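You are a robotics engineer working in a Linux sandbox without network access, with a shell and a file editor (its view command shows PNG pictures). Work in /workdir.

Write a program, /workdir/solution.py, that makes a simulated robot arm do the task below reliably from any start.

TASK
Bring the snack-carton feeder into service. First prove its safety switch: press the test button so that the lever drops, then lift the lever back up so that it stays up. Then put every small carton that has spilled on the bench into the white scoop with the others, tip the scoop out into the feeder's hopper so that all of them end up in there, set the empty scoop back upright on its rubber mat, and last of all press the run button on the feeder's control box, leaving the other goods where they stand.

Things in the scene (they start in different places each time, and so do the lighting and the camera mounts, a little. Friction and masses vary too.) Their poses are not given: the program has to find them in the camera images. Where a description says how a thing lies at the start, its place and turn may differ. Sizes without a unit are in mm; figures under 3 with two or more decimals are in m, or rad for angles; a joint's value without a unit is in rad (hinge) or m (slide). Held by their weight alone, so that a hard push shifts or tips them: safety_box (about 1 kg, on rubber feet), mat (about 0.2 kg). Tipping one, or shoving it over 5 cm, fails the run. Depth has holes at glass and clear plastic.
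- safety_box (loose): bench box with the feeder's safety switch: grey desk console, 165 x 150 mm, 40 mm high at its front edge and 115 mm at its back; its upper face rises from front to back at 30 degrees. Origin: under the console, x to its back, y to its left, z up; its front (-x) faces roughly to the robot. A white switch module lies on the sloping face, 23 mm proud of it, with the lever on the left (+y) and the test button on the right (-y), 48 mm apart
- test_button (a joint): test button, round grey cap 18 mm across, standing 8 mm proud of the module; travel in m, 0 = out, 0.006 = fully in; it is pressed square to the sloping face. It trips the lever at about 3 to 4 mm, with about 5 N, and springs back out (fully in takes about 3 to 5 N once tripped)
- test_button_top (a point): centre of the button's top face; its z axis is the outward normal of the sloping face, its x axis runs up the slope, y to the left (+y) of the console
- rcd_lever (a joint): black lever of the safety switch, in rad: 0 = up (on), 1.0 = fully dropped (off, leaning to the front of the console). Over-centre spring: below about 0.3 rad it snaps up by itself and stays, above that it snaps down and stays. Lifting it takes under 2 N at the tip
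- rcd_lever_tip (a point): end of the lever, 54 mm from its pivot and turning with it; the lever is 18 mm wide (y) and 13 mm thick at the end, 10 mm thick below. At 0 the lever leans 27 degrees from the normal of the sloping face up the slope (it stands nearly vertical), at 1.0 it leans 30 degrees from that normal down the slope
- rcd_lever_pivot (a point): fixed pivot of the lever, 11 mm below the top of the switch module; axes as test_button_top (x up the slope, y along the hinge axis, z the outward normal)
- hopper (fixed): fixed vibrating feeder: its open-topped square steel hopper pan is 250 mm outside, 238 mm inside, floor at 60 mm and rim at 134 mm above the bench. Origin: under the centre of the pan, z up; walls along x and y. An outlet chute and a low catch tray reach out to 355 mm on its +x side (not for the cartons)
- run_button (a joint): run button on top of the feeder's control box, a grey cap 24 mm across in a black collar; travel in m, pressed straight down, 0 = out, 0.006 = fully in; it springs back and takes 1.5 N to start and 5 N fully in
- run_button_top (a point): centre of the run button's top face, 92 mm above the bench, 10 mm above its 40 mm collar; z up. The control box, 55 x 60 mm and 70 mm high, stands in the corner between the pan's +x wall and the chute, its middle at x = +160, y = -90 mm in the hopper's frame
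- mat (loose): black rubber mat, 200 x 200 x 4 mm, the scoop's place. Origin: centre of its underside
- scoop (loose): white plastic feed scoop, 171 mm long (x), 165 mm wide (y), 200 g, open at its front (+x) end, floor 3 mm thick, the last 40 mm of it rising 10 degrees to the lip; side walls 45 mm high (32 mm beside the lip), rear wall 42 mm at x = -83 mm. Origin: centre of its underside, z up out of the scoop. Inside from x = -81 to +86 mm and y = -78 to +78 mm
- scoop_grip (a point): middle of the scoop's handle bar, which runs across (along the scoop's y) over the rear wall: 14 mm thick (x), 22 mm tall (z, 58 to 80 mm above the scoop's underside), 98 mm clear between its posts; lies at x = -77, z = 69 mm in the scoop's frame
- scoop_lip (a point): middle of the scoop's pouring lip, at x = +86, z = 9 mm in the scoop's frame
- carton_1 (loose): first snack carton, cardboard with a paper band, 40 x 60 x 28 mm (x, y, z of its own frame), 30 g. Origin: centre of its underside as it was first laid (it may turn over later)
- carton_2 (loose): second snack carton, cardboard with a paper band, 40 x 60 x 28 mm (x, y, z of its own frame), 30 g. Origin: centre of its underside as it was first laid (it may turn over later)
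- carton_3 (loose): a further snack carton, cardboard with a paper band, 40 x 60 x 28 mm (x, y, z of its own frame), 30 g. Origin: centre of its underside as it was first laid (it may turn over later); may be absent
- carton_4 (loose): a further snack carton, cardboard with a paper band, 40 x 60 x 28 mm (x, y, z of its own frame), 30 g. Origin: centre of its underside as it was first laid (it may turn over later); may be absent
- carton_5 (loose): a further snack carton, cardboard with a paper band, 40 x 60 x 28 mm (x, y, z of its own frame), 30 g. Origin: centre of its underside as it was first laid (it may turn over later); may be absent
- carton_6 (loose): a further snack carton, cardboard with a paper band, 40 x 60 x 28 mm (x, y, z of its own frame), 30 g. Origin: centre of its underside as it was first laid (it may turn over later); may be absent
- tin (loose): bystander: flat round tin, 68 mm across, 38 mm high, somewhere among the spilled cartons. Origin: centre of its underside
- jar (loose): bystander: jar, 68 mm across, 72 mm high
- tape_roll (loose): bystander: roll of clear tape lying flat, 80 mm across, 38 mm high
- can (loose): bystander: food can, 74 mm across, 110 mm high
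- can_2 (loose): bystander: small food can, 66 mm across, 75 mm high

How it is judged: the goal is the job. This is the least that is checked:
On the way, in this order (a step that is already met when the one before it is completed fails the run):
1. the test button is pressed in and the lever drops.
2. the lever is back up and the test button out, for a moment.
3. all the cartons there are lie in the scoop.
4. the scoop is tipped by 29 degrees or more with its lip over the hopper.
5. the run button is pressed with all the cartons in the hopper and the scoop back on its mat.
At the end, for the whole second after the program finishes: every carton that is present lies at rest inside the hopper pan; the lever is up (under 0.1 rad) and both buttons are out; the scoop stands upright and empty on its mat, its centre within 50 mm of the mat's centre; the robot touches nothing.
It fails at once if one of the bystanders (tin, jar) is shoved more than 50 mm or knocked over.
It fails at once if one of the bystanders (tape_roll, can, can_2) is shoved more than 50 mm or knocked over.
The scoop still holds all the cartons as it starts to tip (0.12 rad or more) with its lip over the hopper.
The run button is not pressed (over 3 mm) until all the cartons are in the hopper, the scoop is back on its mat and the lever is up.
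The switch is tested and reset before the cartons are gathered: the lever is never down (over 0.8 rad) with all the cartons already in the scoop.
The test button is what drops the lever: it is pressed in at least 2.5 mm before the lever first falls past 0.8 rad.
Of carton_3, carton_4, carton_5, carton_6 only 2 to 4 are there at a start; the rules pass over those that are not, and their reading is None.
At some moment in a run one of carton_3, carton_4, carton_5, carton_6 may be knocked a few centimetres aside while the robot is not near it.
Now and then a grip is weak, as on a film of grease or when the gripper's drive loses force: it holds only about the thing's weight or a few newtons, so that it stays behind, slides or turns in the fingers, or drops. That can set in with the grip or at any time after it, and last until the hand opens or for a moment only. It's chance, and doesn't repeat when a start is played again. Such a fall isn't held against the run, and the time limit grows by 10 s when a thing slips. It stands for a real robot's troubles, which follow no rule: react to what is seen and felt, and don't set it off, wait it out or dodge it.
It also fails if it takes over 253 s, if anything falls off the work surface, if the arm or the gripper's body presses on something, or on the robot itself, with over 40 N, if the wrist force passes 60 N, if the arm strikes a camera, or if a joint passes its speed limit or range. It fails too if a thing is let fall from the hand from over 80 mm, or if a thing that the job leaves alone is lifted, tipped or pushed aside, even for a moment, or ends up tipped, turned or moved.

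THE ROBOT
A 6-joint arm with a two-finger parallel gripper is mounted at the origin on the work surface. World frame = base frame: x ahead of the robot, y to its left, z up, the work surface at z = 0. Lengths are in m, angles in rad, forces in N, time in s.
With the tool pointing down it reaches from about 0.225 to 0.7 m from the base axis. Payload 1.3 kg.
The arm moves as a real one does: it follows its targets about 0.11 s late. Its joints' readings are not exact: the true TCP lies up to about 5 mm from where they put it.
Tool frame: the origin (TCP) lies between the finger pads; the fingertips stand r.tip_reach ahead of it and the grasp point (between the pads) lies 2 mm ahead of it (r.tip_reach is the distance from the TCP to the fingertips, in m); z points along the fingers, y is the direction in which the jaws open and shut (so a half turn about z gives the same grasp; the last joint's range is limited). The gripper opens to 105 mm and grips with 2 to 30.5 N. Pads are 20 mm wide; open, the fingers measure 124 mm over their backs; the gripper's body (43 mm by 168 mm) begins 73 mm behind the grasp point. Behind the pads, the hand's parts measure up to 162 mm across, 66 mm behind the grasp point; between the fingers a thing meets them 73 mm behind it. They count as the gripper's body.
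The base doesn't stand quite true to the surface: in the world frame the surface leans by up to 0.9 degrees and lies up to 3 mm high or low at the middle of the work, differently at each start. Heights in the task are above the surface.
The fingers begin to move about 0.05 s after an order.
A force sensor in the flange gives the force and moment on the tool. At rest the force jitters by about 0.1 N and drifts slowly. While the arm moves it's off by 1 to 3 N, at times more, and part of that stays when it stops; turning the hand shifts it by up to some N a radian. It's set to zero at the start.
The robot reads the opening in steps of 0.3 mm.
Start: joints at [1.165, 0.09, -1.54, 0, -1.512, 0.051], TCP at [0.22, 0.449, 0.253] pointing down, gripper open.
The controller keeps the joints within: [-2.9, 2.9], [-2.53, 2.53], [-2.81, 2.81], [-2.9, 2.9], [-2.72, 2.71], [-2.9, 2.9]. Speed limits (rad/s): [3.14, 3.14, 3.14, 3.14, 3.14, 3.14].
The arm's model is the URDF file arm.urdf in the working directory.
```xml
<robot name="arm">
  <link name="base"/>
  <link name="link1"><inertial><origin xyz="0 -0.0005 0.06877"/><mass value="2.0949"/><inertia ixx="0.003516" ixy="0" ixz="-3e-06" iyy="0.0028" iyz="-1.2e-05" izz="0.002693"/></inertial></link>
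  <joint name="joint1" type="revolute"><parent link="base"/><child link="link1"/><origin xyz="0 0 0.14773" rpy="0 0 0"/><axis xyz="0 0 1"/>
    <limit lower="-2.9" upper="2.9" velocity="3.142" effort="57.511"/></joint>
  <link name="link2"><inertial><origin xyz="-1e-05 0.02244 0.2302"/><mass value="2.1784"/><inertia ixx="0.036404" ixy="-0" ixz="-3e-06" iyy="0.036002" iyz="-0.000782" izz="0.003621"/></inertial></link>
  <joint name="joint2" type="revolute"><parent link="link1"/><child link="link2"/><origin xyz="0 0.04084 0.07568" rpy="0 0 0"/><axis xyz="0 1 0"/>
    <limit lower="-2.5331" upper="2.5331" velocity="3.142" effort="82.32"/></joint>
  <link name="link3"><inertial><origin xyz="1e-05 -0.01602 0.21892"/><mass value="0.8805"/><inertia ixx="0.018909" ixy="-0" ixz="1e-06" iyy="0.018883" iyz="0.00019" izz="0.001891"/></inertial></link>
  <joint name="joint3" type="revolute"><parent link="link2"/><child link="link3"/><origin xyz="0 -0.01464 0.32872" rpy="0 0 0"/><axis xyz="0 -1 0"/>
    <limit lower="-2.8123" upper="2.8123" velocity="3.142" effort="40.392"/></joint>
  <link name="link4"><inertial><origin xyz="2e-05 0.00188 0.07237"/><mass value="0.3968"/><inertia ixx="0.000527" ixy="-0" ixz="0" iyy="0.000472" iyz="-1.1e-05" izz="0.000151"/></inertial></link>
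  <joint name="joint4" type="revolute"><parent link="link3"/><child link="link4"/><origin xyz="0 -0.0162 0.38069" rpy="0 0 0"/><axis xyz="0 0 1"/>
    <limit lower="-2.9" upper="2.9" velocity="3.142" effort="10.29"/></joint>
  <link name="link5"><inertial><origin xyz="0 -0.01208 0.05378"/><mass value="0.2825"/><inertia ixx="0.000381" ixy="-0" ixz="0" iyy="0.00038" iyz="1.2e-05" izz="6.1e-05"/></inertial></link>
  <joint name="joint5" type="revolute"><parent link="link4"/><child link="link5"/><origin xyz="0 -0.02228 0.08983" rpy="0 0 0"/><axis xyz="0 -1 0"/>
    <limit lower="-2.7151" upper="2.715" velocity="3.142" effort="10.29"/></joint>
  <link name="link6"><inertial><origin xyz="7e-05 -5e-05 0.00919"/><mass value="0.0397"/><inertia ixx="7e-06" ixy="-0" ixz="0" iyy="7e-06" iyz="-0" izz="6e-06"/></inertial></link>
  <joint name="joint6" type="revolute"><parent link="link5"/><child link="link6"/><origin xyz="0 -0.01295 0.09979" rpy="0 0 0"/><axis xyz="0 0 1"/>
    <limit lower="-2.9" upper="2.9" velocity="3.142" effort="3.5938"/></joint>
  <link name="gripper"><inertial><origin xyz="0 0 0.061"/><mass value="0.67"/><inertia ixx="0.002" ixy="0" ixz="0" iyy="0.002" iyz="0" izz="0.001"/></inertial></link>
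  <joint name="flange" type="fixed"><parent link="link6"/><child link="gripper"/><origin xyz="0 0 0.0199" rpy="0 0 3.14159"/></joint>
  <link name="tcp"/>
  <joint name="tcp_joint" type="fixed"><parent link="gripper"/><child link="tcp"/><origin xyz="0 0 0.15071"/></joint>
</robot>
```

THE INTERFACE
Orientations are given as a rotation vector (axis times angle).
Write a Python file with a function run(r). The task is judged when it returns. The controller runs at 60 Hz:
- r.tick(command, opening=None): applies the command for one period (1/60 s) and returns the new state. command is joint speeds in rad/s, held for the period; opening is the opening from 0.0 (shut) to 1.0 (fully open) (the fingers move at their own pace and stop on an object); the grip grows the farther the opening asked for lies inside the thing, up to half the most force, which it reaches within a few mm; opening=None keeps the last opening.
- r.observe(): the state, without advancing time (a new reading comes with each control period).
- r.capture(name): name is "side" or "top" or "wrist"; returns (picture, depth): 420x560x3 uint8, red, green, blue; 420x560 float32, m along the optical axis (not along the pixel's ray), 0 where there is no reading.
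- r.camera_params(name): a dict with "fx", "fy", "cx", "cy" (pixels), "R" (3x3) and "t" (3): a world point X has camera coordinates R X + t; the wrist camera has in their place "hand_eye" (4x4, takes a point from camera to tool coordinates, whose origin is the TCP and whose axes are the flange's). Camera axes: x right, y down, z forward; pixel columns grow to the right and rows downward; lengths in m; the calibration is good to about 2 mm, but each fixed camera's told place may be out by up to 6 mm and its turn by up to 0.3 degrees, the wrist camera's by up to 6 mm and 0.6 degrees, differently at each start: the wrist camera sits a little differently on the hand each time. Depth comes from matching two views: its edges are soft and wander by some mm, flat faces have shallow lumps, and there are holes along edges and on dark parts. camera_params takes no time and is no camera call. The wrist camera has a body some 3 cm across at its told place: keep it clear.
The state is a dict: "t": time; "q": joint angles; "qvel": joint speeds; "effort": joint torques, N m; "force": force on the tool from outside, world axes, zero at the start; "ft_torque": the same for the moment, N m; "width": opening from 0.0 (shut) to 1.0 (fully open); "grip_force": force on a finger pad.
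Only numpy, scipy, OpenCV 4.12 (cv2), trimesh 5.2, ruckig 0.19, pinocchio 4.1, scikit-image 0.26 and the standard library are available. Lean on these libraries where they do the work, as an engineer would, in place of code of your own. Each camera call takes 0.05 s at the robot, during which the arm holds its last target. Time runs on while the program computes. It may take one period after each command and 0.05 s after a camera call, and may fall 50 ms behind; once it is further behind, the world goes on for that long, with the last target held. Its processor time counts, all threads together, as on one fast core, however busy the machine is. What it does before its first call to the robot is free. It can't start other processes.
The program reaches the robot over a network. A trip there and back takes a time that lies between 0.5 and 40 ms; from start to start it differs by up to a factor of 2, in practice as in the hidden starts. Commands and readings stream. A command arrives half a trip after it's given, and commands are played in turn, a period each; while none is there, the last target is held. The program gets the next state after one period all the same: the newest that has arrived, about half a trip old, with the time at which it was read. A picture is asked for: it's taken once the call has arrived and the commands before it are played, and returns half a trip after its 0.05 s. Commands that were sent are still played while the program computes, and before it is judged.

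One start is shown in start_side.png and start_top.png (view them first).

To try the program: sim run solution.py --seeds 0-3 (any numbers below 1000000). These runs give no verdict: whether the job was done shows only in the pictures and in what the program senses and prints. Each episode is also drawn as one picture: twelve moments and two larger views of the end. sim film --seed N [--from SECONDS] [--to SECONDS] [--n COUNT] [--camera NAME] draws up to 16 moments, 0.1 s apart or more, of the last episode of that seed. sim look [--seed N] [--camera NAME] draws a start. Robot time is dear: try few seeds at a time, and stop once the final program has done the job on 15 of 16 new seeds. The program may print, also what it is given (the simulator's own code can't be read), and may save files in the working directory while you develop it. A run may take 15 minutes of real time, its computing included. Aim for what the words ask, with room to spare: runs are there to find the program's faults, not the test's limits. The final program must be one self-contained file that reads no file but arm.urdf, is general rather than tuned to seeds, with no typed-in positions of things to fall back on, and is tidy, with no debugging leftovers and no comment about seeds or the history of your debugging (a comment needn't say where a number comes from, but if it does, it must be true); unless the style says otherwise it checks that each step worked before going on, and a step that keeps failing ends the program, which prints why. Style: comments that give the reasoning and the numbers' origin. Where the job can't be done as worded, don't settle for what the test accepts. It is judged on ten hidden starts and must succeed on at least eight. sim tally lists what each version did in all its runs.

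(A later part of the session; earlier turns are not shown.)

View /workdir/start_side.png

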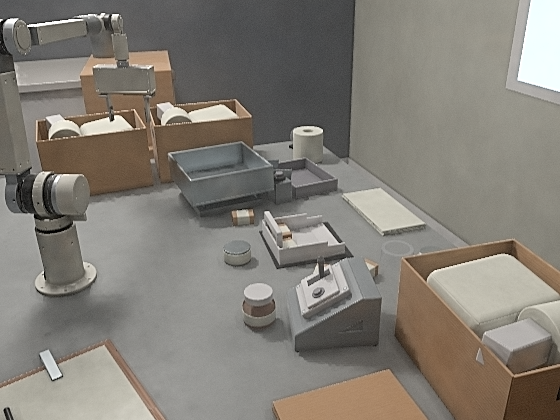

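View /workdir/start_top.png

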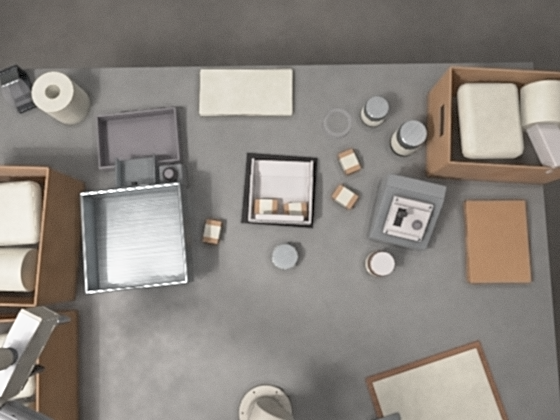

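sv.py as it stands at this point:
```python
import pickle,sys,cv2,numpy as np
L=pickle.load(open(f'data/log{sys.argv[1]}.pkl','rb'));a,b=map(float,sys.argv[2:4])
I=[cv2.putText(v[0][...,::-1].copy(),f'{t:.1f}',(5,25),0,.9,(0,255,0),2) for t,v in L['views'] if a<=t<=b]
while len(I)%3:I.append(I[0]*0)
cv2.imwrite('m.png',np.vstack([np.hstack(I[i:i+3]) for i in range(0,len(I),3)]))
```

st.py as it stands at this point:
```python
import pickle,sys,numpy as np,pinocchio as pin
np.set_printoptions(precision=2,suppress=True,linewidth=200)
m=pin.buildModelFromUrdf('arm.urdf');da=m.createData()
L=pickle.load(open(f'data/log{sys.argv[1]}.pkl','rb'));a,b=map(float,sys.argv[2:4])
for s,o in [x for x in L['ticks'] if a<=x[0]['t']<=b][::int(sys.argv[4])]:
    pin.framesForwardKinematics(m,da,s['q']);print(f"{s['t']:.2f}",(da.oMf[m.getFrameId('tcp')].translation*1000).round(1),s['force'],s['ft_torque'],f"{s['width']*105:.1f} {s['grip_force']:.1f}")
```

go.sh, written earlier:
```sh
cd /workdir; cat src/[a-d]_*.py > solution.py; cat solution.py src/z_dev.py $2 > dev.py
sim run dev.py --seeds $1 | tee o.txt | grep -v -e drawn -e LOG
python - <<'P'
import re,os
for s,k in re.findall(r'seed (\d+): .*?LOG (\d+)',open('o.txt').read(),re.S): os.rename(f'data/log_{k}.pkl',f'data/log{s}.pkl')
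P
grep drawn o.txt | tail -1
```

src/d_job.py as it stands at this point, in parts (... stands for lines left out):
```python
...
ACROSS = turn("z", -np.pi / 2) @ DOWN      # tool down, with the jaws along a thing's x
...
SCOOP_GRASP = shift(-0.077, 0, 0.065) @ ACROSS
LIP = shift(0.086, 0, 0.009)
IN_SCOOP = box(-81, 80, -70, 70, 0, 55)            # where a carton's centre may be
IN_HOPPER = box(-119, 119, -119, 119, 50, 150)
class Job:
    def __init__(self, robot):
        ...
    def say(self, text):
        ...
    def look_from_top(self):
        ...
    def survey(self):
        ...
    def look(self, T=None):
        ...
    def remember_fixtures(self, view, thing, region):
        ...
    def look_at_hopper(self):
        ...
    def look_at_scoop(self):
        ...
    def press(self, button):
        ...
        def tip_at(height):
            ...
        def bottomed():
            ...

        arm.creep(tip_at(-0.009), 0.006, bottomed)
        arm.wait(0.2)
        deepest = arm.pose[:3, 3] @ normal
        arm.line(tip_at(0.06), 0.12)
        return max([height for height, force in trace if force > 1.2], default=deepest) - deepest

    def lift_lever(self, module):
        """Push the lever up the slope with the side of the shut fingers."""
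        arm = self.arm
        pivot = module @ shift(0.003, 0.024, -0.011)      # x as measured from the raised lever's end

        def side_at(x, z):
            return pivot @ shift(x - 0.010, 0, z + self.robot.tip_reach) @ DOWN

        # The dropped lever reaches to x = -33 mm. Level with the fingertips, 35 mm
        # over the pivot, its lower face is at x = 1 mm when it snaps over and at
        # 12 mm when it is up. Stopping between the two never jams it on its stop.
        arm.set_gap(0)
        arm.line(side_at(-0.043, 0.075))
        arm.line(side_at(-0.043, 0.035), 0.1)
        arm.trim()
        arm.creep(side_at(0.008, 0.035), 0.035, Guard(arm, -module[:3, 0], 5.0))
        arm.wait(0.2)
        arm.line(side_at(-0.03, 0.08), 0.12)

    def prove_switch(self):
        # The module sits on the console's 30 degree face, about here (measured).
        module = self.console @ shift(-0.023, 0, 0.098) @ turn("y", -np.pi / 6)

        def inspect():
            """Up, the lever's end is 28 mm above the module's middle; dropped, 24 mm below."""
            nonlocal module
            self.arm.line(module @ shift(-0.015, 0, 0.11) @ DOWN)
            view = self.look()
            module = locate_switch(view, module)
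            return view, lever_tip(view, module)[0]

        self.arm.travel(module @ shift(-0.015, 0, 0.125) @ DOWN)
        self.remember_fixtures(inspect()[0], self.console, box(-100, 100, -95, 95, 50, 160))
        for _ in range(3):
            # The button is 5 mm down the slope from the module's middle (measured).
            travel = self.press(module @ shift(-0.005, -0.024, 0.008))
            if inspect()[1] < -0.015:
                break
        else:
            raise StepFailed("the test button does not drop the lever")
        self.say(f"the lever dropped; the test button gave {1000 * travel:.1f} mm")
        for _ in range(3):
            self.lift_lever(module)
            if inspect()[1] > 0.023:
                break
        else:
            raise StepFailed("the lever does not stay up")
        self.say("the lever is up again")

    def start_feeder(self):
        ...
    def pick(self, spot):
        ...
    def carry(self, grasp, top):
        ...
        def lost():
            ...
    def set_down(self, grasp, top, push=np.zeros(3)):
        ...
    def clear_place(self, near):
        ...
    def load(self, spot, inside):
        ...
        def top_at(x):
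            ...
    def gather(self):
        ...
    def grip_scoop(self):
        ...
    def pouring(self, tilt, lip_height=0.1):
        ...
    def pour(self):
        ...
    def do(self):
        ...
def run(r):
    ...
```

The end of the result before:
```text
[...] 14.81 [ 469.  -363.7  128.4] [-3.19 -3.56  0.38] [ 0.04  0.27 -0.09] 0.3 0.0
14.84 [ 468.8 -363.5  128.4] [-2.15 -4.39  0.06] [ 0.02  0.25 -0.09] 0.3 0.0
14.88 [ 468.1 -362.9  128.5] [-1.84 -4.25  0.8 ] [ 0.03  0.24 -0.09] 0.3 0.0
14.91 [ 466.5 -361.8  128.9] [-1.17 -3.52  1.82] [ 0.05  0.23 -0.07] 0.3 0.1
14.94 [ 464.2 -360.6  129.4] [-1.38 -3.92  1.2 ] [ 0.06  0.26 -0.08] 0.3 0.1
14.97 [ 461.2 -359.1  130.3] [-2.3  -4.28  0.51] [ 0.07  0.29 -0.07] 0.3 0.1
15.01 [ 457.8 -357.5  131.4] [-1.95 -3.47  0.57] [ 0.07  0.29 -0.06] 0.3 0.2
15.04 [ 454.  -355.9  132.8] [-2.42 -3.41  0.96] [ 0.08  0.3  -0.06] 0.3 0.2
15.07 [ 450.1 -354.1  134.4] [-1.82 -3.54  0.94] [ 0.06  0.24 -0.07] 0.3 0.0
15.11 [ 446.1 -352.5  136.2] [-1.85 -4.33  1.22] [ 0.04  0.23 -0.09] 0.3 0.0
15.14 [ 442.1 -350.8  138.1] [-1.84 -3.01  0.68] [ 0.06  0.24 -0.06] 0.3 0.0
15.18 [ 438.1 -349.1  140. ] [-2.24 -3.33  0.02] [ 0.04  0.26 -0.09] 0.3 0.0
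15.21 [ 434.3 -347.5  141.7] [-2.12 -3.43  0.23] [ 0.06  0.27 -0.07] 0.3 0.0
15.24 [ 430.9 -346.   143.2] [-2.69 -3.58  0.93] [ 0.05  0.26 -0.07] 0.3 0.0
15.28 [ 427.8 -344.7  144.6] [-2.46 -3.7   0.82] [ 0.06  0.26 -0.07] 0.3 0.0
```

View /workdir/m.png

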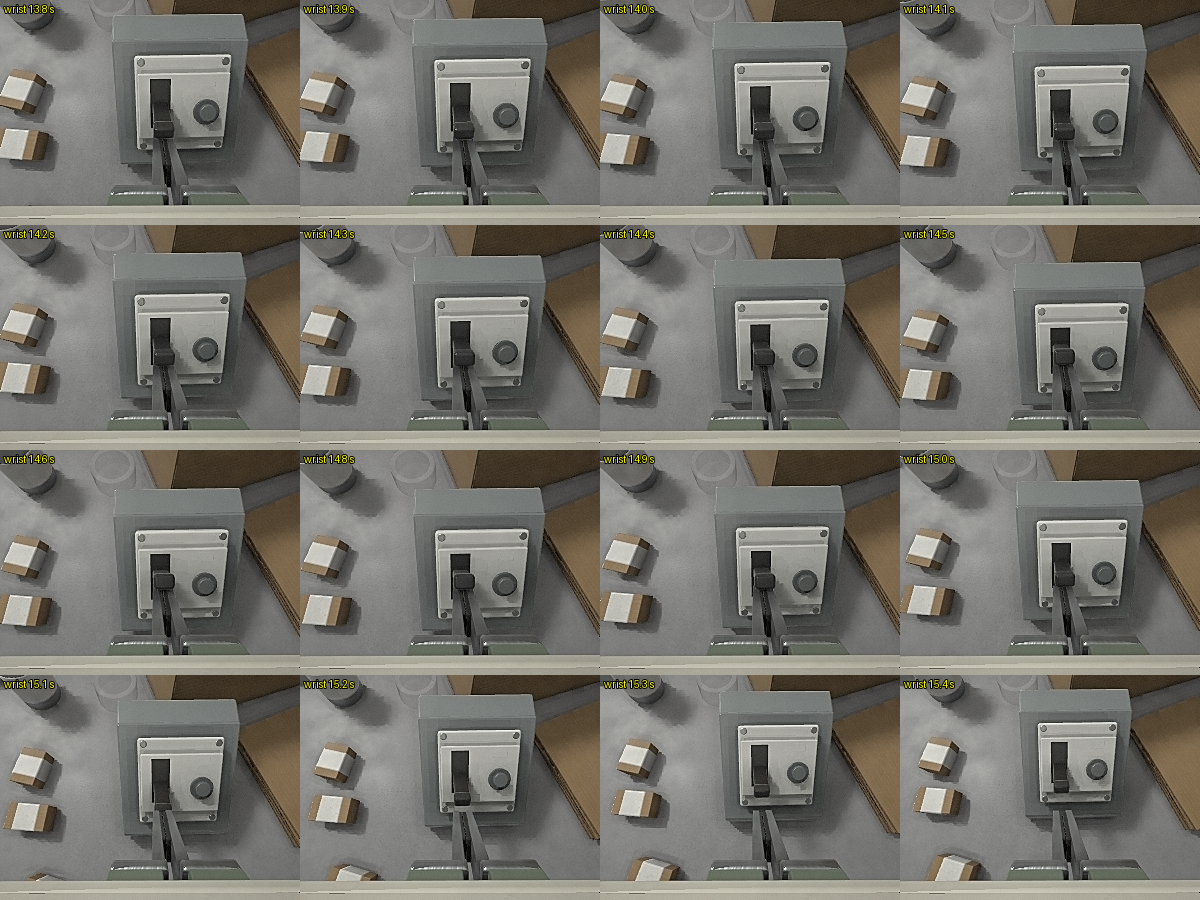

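```bash
cd /workdir; python - <<'E'
s=open('src/d_job.py').read()
a=s.index("        # The dropped lever reaches");b=s.index("    def prove_switch")
s=s[:a]+'''        def along_arc(s):
            """The fingers rise with the lever's end, so that they don't rub on it."""
            x = -0.043 + s * (0.043 + reach)
            return side_at(x, np.interp(x, [-0.032, -0.020, -0.007, 0.015], [0.026, 0.033, 0.036, 0.034]))

        # The dropped lever sticks out to x = -33 mm: come down 10 mm short of that.
        arm.set_gap(0)
        arm.line(side_at(-0.043, 0.075))
        arm.line(along_arc(0), 0.1)
        arm.trim()
        arm.follow(along_arc, 2.5, Guard(arm, -module[:3, 0], 6.0))
        arm.wait(0.3)
        arm.line(side_at(-0.03, 0.08), 0.12)

'''+s[b:]
s=s.replace("def lift_lever(self, module):","def lift_lever(self, module, reach):").replace('''        for _ in range(3):
            self.lift_lever(module)''','''        # The lever was seen at its dead point with the fingers 8 mm past the pivot,
        # and the 0.3 rad from there to its stop are about 11 mm more.
        for reach in (0.014, 0.017, 0.020):
            self.lift_lever(module, reach)''')
open('src/d_job.py','w').write(s)
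E
time bash go.sh 6-7
```

```text
seed 6: ran (124.02 s, 3.33 s of it while the program computed)
  peaks (forces smoothed over 0.04 s; joint_speed as a share of its limit): {'wrist_N': 10.15, 'joint_speed': 0.71}
  printed:
      10.8 s  the lever dropped; the test button gave 10.9 mm
      17.3 s  the lever is up again
      22.6 s  2 cartons are in the scoop
        grasp [ 0.6557 -0.1223  0.0121] 0.04 0.06 (np.float64(0.4), 0.04, np.float64(0.0162), np.float64(-1.0))
        slot [0.0062 0.0062 0.037 ] [(-50, 43, 16), (-48, -40, 16)]
      38.4 s  3 cartons are in the scoop
        grasp [ 0.4604 -0.1672  0.0148] 0.04 0.06 (np.float64(0.4), 0.04, np.float64(0.0453), np.float64(-1.0))
        slot [ 0.011  0.011 -0.037] [(-50, 43, 16), (4, 36, 15), (-46, -40, 16)]
      54.6 s  4 cartons are in the scoop
        grasp [ 0.6049 -0.2614  0.0125] 0.04 0.06 (np.float64(0.4), 0.04, np.float64(0.0043), np.float64(-1.0))
        slot [0.0576 0.051  0.037 ] [(-49, 38, 16), (3, 32, 15), (7, -41, 15), (-47, -42, 16)]
      71.3 s  5 cartons are in the scoop
        grasp [ 0.494  -0.2684  0.014 ] 0.04 0.06 (np.float64(0.4), 0.04, np.float64(0.0129), np.float64(-1.0))
        slot [ 0.063   0.0496 -0.037 ] [(-49, 39, 16), (48, 36, 16), (-2, 32, 15), (8, -42, 15), (-46, -43, 16)]
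      88.7 s  6 cartons are in the scoop
    ([], []) 6
     121.9 s  the run button gave 6.0 mm
    Done: the feeder is in service.
seed 7: ran (138.42 s, 3.48 s of it while the program computed)
  peaks (forces smoothed over 0.04 s; joint_speed as a share of its limit): {'wrist_N': 9.3, 'joint_speed': 0.71}
  printed:
      10.9 s  the lever dropped; the test button gave 4.7 mm
      17.4 s  the lever is up again
      22.6 s  2 cartons are in the scoop
        grasp [0.4463 0.1355 0.0158] 0.04 0.06 (np.float64(4.82), 0.06, np.float64(0.0107), np.float64(-0.97))
      28.6 s  moving a hemmed-in carton into the open, to change the grip
        grasp [0.3426 0.0544 0.0144] 0.04 0.06 (np.float64(0.4), 0.04, np.float64(0.0381), np.float64(-1.0))
        slot [0.0064 0.0064 0.037 ] [(-49, 37, 17), (-42, -34, 16)]
      50.2 s  3 cartons are in the scoop
        grasp [ 0.423  -0.1712  0.0119] 0.04 0.06 (np.float64(0.4), 0.04, np.float64(0.01), np.float64(-1.0))
        slot [ 0.013   0.0083 -0.037 ] [(-49, 38, 17), (4, 35, 17), (-42, -36, 16)]
      67.4 s  4 cartons are in the scoop
        grasp [ 0.4875 -0.2016  0.0118] 0.04 0.06 (np.float64(0.4), 0.04, np.float64(0.0623), np.float64(-1.0))
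        slot [0.0588 0.0491 0.037 ] [(-48, 37, 17), (4, 36, 17), (-45, -35, 16), (8, -37, 17)]
      85.1 s  5 cartons are in the scoop
        grasp [ 0.6226 -0.1993  0.0121] 0.04 0.06 (np.float64(0.4), 0.04, np.float64(0.0575), np.float64(-1.0))
        slot [ 0.0611  0.0497 -0.037 ] [(-49, 34, 17), (-2, 33, 17), (47, 32, 19), (-45, -39, 16), (6, -40, 17)]
     101.6 s  6 cartons are in the scoop
    ([], []) 6
     136.4 s  the run button gave 5.3 mm
    Done: the feeder is in service.
2 run
seed 7 drawn, picture: /workdir/pics/film_32_7.png

real	1m54.537s
user	0m0.064s
sys	0m0.013s
```

View /workdir/pics/film_32_7.png

```bash
cd /workdir; python sv.py 7 97 140; python st.py 7 105 126 18; python st.py 7 131.5 136 8; sim film --seed 7 --from 108 --to 121 --n 16 --camera side; cp $(ls -t pics/* | head -1) m2.png
```

View /workdir/m.png

View /workdir/m2.png

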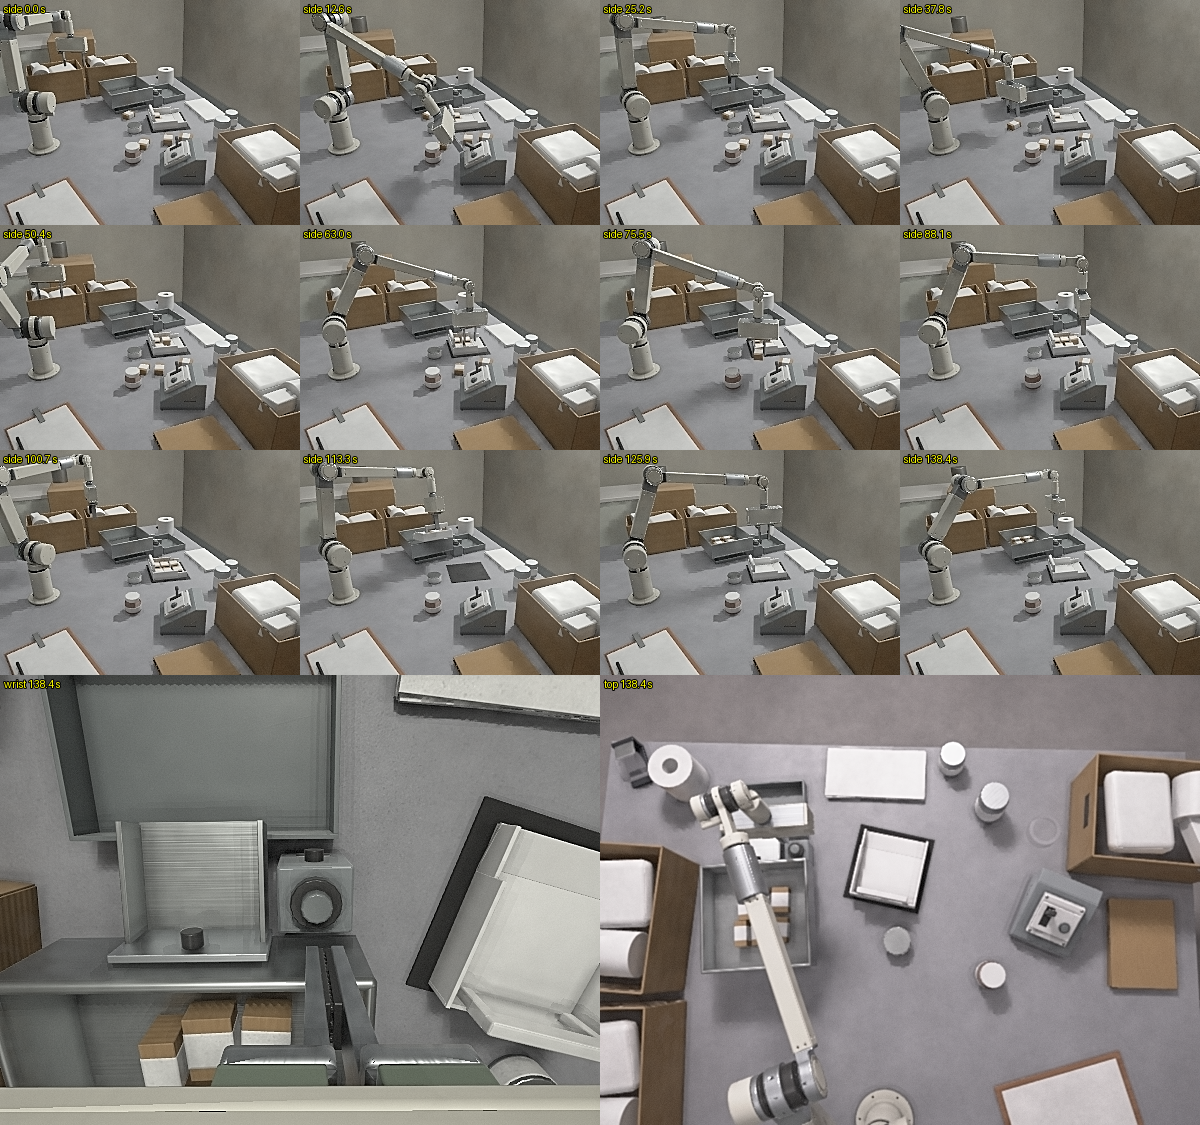

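```text
105.01 [535.4  17.7 102.1] [-4.98 -4.07  0.91] [-0.09  0.11 -0.09] 34.0 0.0
105.31 [535.   17.7  82.5] [-5.01 -4.61  0.44] [-0.09  0.12 -0.09] 34.0 0.0
105.61 [534.9  17.7  69.2] [-5.22 -3.51 -0.52] [-0.07  0.12 -0.08] 34.0 0.0
105.91 [535.2  17.7  68.4] [-5.05 -3.41 -0.15] [-0.07  0.1  -0.08] 20.0 0.0
106.21 [535.5  17.7  68.5] [-4.95 -2.52  1.27] [ 0.05  0.13 -0.06] 14.0 15.2
106.56 [535.3  17.6  68.5] [-3.04 -3.78 -0.34] [-0.07 -0.26 -0.04] 14.0 15.3
106.86 [531.1  17.3  71.2] [-4.19 -2.92 -3.99] [ 0.01  0.28 -0.07] 14.0 15.3
107.16 [534.1  17.6  81.8] [-4.14 -3.45 -3.78] [-0.01  0.31 -0.07] 14.0 15.3
107.51 [534.9  17.6  83.2] [-4.43 -3.6  -3.68] [-0.02  0.31 -0.08] 14.0 15.3
107.81 [534.7  17.6  97.4] [-4.52 -4.96 -4.16] [ 0.01  0.35 -0.08] 14.0 15.3
108.11 [535.4  16.7 143.2] [-5.28 -4.03 -4.1 ] [-0.02  0.37 -0.08] 14.0 15.3
108.41 [535.8  17.6 193.6] [-5.57 -4.27 -3.01] [-0.03  0.37 -0.09] 14.0 15.3
108.71 [535.6  17.8 216.4] [-4.77 -4.41 -4.36] [-0.02  0.38 -0.09] 14.0 15.3
109.01 [535.3  17.8 217.2] [-4.62 -3.96 -4.12] [-0.01  0.39 -0.08] 14.0 15.3
109.31 [535.2  20.2 219.8] [-4.74 -4.55 -4.22] [-0.05  0.37 -0.09] 14.0 15.3
109.61 [531.2  27.2 220.2] [-3.91 -4.62 -3.98] [-0.11  0.37 -0.09] 14.0 15.3
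109.91 [525.   38.7 220.2] [-3.79 -5.51 -4.5 ] [-0.21  0.37 -0.09] 14.0 15.3
110.21 [517.3  52.9 220.3] [-1.62 -4.99 -3.65] [-0.28  0.27 -0.06] 14.0 15.3
110.51 [509.3  67.1 220.5] [-1.83 -4.87 -4.33] [-0.35  0.17 -0.06] 14.0 15.3
110.81 [502.7  78.9 220.5] [ 0.35 -4.32 -4.06] [-0.36  0.08 -0.04] 14.0 15.3
111.11 [498.6  86.4 220.6] [-0.23 -3.71 -3.13] [-0.35  0.02 -0.03] 14.0 15.3
111.41 [495.8  89.2 219. ] [-0.14 -3.51 -4.08] [-0.35 -0.   -0.03] 14.0 15.3
111.76 [494.8  89.4 217.9] [ 0.28 -3.13 -3.67] [-0.35 -0.03 -0.04] 14.0 15.3
112.06 [494.6  89.9 217.8] [ 0.26 -2.83 -3.47] [-0.32 -0.03 -0.03] 14.0 15.3
112.36 [494.5  90.5 218.2] [-0.51 -3.24 -4.45] [-0.34 -0.   -0.03] 14.0 15.3
112.66 [493.4  92.7 219.6] [ 0.01 -3.1  -3.21] [-0.26 -0.02 -0.03] 14.0 15.3
112.96 [493.1  97.8 225.3] [ 0.54 -3.17 -3.58] [-0.18 -0.02 -0.03] 14.0 15.3
113.26 [492.4 106.6 234.7] [-0.12 -2.67 -3.72] [-0.02 -0.01 -0.02] 14.0 15.3
113.56 [491.2 119.6 244.2] [-0.91 -2.97 -3.79] [ 0.14  0.05 -0.02] 14.0 15.3
113.86 [489.7 136.5 251.5] [ 0.63 -1.77 -2.17] [ 0.31  0.02 -0.02] 14.0 15.3
114.16 [487.9 155.8 254.6] [-1.93 -1.23 -2.67] [ 0.39  0.05 -0.01] 14.0 15.3
114.46 [486.3 175.  255.8] [ 0.57 -0.99 -1.98] [ 0.49  0.06 -0.  ] 14.0 15.3
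114.76 [484.9 191.6 263.1] [-1.08 -0.38 -2.14] [ 0.54  0.09 -0.02] 14.0 15.3
115.06 [483.6 203.8 267.3] [-0.12 -0.76 -1.96] [ 0.6   0.07 -0.  ] 14.0 15.3
115.36 [482.9 210.7 269.3] [-0.09 -1.16 -1.15] [ 0.61  0.07 -0.02] 14.0 15.3
115.66 [482.7 213.1 270. ] [-0.91 -1.19 -1.87] [ 0.64  0.07 -0.01] 14.0 15.3
115.96 [482.6 213.3 270.5] [-0.44 -0.97 -2.08] [ 0.68  0.08 -0.01] 14.0 15.3
116.26 [482.8 213.7 279.2] [-0.42 -0.23 -2.52] [ 0.7   0.08 -0.01] 14.0 15.3
116.56 [482.7 213.9 301.4] [-0.8   0.13 -1.11] [0.67 0.06 0.  ] 14.0 15.3
116.86 [482.5 213.9 309.8] [-0.39  0.37 -2.83] [0.7  0.08 0.01] 14.0 15.3
117.22 [482.5 213.8 310. ] [-0.4   0.06 -2.84] [ 0.72  0.09 -0.01] 14.0 15.3
117.52 [484.1 204.7 308.1] [-0.27  0.34 -0.31] [0.66 0.06 0.  ] 14.0 15.3
117.82 [487.2 171.7 293.9] [-1.24 -2.24 -0.59] [ 0.48  0.06 -0.02] 14.0 15.3
118.12 [491.1 129.2 261.7] [-0.96 -2.18 -0.54] [ 0.22  0.02 -0.02] 14.0 15.3
118.42 [493.4 100.  230.7] [ 0.53 -3.63 -1.3 ] [-0.04 -0.02 -0.02] 14.0 15.3
118.72 [494.5  89.3 218.8] [ 0.99 -3.32 -2.45] [-0.19 -0.02 -0.03] 14.0 15.3
119.02 [494.8  89.4 218.5] [-0.58 -3.42 -2.06] [-0.19 -0.   -0.03] 14.0 15.3
119.32 [495.9  87.2 218.3] [-0.35 -3.38 -2.48] [-0.19  0.01 -0.03] 14.0 15.3
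119.62 [500.6  77.7 218.4] [-1.47 -3.77 -2.95] [-0.2   0.06 -0.03] 14.0 15.3
119.92 [508.6  61.  217.8] [-2.09 -5.5  -1.6 ] [-0.2   0.12 -0.06] 14.0 15.3
120.22 [519.2  42.3 217.8] [-4.27 -3.64 -1.83] [-0.15  0.19 -0.08] 14.0 15.3
120.52 [527.9  27.2 217.8] [-4.97 -3.5  -2.52] [-0.09  0.23 -0.08] 14.0 15.3
120.82 [532.9  19.6 217.7] [-5.52 -3.94 -2.42] [-0.06  0.24 -0.09] 14.0 15.3
121.12 [534.9  18.  217.6] [-4.89 -3.17 -1.09] [-0.05  0.23 -0.08] 14.0 15.3
121.42 [537.2  17.2 199.2] [-4.95 -4.63 -1.42] [-0.07  0.22 -0.09] 14.0 15.3
121.72 [535.8  16.1 137.6] [-4.47 -2.68 -1.85] [-0.06  0.19 -0.07] 14.0 15.3
122.02 [535.3  15.4  92.8] [-5.25 -2.93 -2.18] [-0.05  0.2  -0.08] 14.0 15.3
122.37 [535.9  15.5  88.6] [-4.46 -3.71 -2.  ] [-0.06  0.19 -0.08] 14.0 15.3
122.67 [535.8  15.5  88.5] [-4.58 -3.87 -2.16] [-0.07  0.18 -0.07] 14.0 15.3
122.97 [535.6  15.5  84.3] [-4.77 -4.11 -1.68] [-0.07  0.18 -0.08] 14.0 15.3
123.27 [535.6  15.5  78.2] [-5.39 -3.53 -1.14] [-0.07  0.2  -0.08] 14.0 15.3
123.57 [535.6  15.5  72.3] [-4.53 -3.28 -1.74] [-0.06  0.19 -0.07] 14.0 15.3
123.87 [536.1  15.5  68.3] [-5.7  -3.59  1.3 ] [-0.1   0.3  -0.08] 14.6 0.7
124.17 [535.9  15.5  65.8] [-4.61 -3.05 -0.4 ] [-0.06  0.1  -0.08] 34.0 0.0
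124.47 [532.9  15.3  66.2] [-5.09 -3.   -1.03] [-0.08  0.12 -0.08] 34.0 0.0
124.77 [534.8  15.4 109.7] [-5.59 -4.48  1.01] [-0.1   0.11 -0.09] 34.0 0.0
125.07 [533.8  15.3 140.3] [-5.15 -4.69 -1.03] [-0.08  0.11 -0.08] 34.0 0.0
125.37 [536.5  15.6 193.6] [-4.77 -4.09 -0.41] [-0.08  0.12 -0.09] 34.0 0.0
125.67 [571.7  10.3 199. ] [-4.62 -3.69 -0.02] [-0.08  0.12 -0.09] 34.0 0.0
125.97 [600.8   4.8 195.3] [-5.37 -3.65 -0.14] [-0.08  0.12 -0.09] 34.0 0.0
131.51 [640.2 230.6 168. ] [-0.29 -3.32 -1.01] [-0.07  0.01 -0.03] 0.3 0.0
131.64 [641.2 230.4 157.1] [ 0.12 -3.28 -0.07] [-0.07  0.   -0.02] 0.3 0.0
131.78 [642.2 230.8 156.2] [-0.01 -3.27  1.09] [-0.07 -0.01 -0.03] 0.3 0.0
131.91 [642.3 230.8 148.4] [ 0.07 -3.68  0.68] [-0.06 -0.   -0.03] 0.3 0.0
132.04 [641.7 230.6 132.7] [-0.36 -3.2  -0.23] [-0.07  0.   -0.03] 0.3 0.0
132.18 [641.1 230.3 119. ] [-0.04 -3.43  0.27] [-0.07  0.   -0.02] 0.3 0.0
132.31 [641.2 230.4 113.8] [ 0.18 -2.93 -0.24] [-0.07 -0.   -0.03] 0.3 0.0
132.44 [641.5 230.5 113.8] [ 0.11 -2.85  0.02] [-0.07  0.01 -0.03] 0.3 0.0
132.57 [641.5 230.5 113.8] [-0.29 -3.01  0.22] [-0.07  0.   -0.02] 0.3 0.0
132.71 [641.5 230.5 113.8] [-0.14 -3.21  0.17] [-0.07  0.01 -0.03] 0.3 0.0
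132.84 [641.5 230.5 113.8] [-0.38 -3.04  0.23] [-0.06  0.01 -0.01] 0.3 0.0
132.97 [641.5 230.5 113.8] [-0.54 -2.75  0.2 ] [-0.07  0.02 -0.02] 0.3 0.0
133.11 [641.9 230.7 113.8] [-0.87 -3.75  0.41] [-0.07  0.02 -0.03] 0.3 0.0
133.24 [642.3 230.8 113.8] [-0.91 -2.9  -0.25] [-0.07  0.03 -0.02] 0.3 0.0
133.38 [642.7 231.  113.8] [-0.28 -3.06 -0.8 ] [-0.07  0.02 -0.02] 0.3 0.0
133.51 [643.1 231.1 113.8] [-0.92 -3.38 -0.17] [-0.07  0.02 -0.02] 0.3 0.0
133.64 [643.2 231.5 112.9] [-0.07 -3.32  0.23] [-0.07  0.02 -0.03] 0.3 0.0
133.78 [643.1 231.7 111.9] [-0.26 -4.    0.26] [-0.08  0.   -0.04] 0.3 0.0
133.91 [642.6 231.6 110.3] [-0.29 -3.4   0.39] [-0.08  0.01 -0.03] 0.3 0.0
134.04 [642.3 231.5 109.1] [-0.44 -3.46 -0.95] [-0.09  0.02 -0.03] 0.3 0.0
134.18 [642.3 231.4 108.5] [-0.88 -3.88  0.37] [-0.11  0.13 -0.03] 0.3 0.7
134.31 [642.3 231.5 108. ] [-1.11 -3.62  0.99] [-0.11  0.19 -0.03] 0.3 0.8
134.44 [642.3 231.5 107.1] [-0.99 -3.33  2.01] [-0.08  0.21 -0.02] 0.3 1.1
134.57 [642.3 231.5 106.2] [-1.2  -3.63  2.16] [-0.08  0.25 -0.02] 0.3 1.3
134.71 [642.3 231.5 105.4] [-2.04 -2.88  3.61] [-0.06  0.29 -0.02] 0.3 1.5
134.84 [642.3 231.5 104.6] [-1.78 -2.83  4.37] [-0.04  0.31 -0.01] 0.3 1.8
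134.97 [642.3 231.5 103.8] [-1.86 -2.96  4.53] [-0.02  0.33 -0.02] 0.3 2.0
135.11 [642.3 231.5 103. ] [-2.2  -2.66  4.43] [-0.02  0.37 -0.02] 0.3 2.2
135.24 [642.3 231.5 102.4] [-2.59 -3.12  6.09] [-0.05  0.44 -0.02] 0.3 3.0
135.38 [642.3 231.5 102.4] [-3.69 -4.04  8.25] [-0.16  0.7  -0.01] 0.3 3.9
135.51 [642.3 231.5 102.4] [-4.3  -4.1   8.12] [-0.19  0.78 -0.01] 0.3 4.1
135.64 [642.3 231.5 102.4] [-3.89 -4.    8.32] [-0.19  0.79 -0.01] 0.3 4.1
135.78 [642.3 231.5 102.5] [ 1.19 -2.66  4.85] [ 0.14 -0.24 -0.05] 0.3 2.4
135.91 [640.5 230.7 108.8] [ 0.88 -2.12  0.62] [-0.02 -0.12 -0.03] 0.3 0.2
picture: /workdir/pics/part_1_7.png
```

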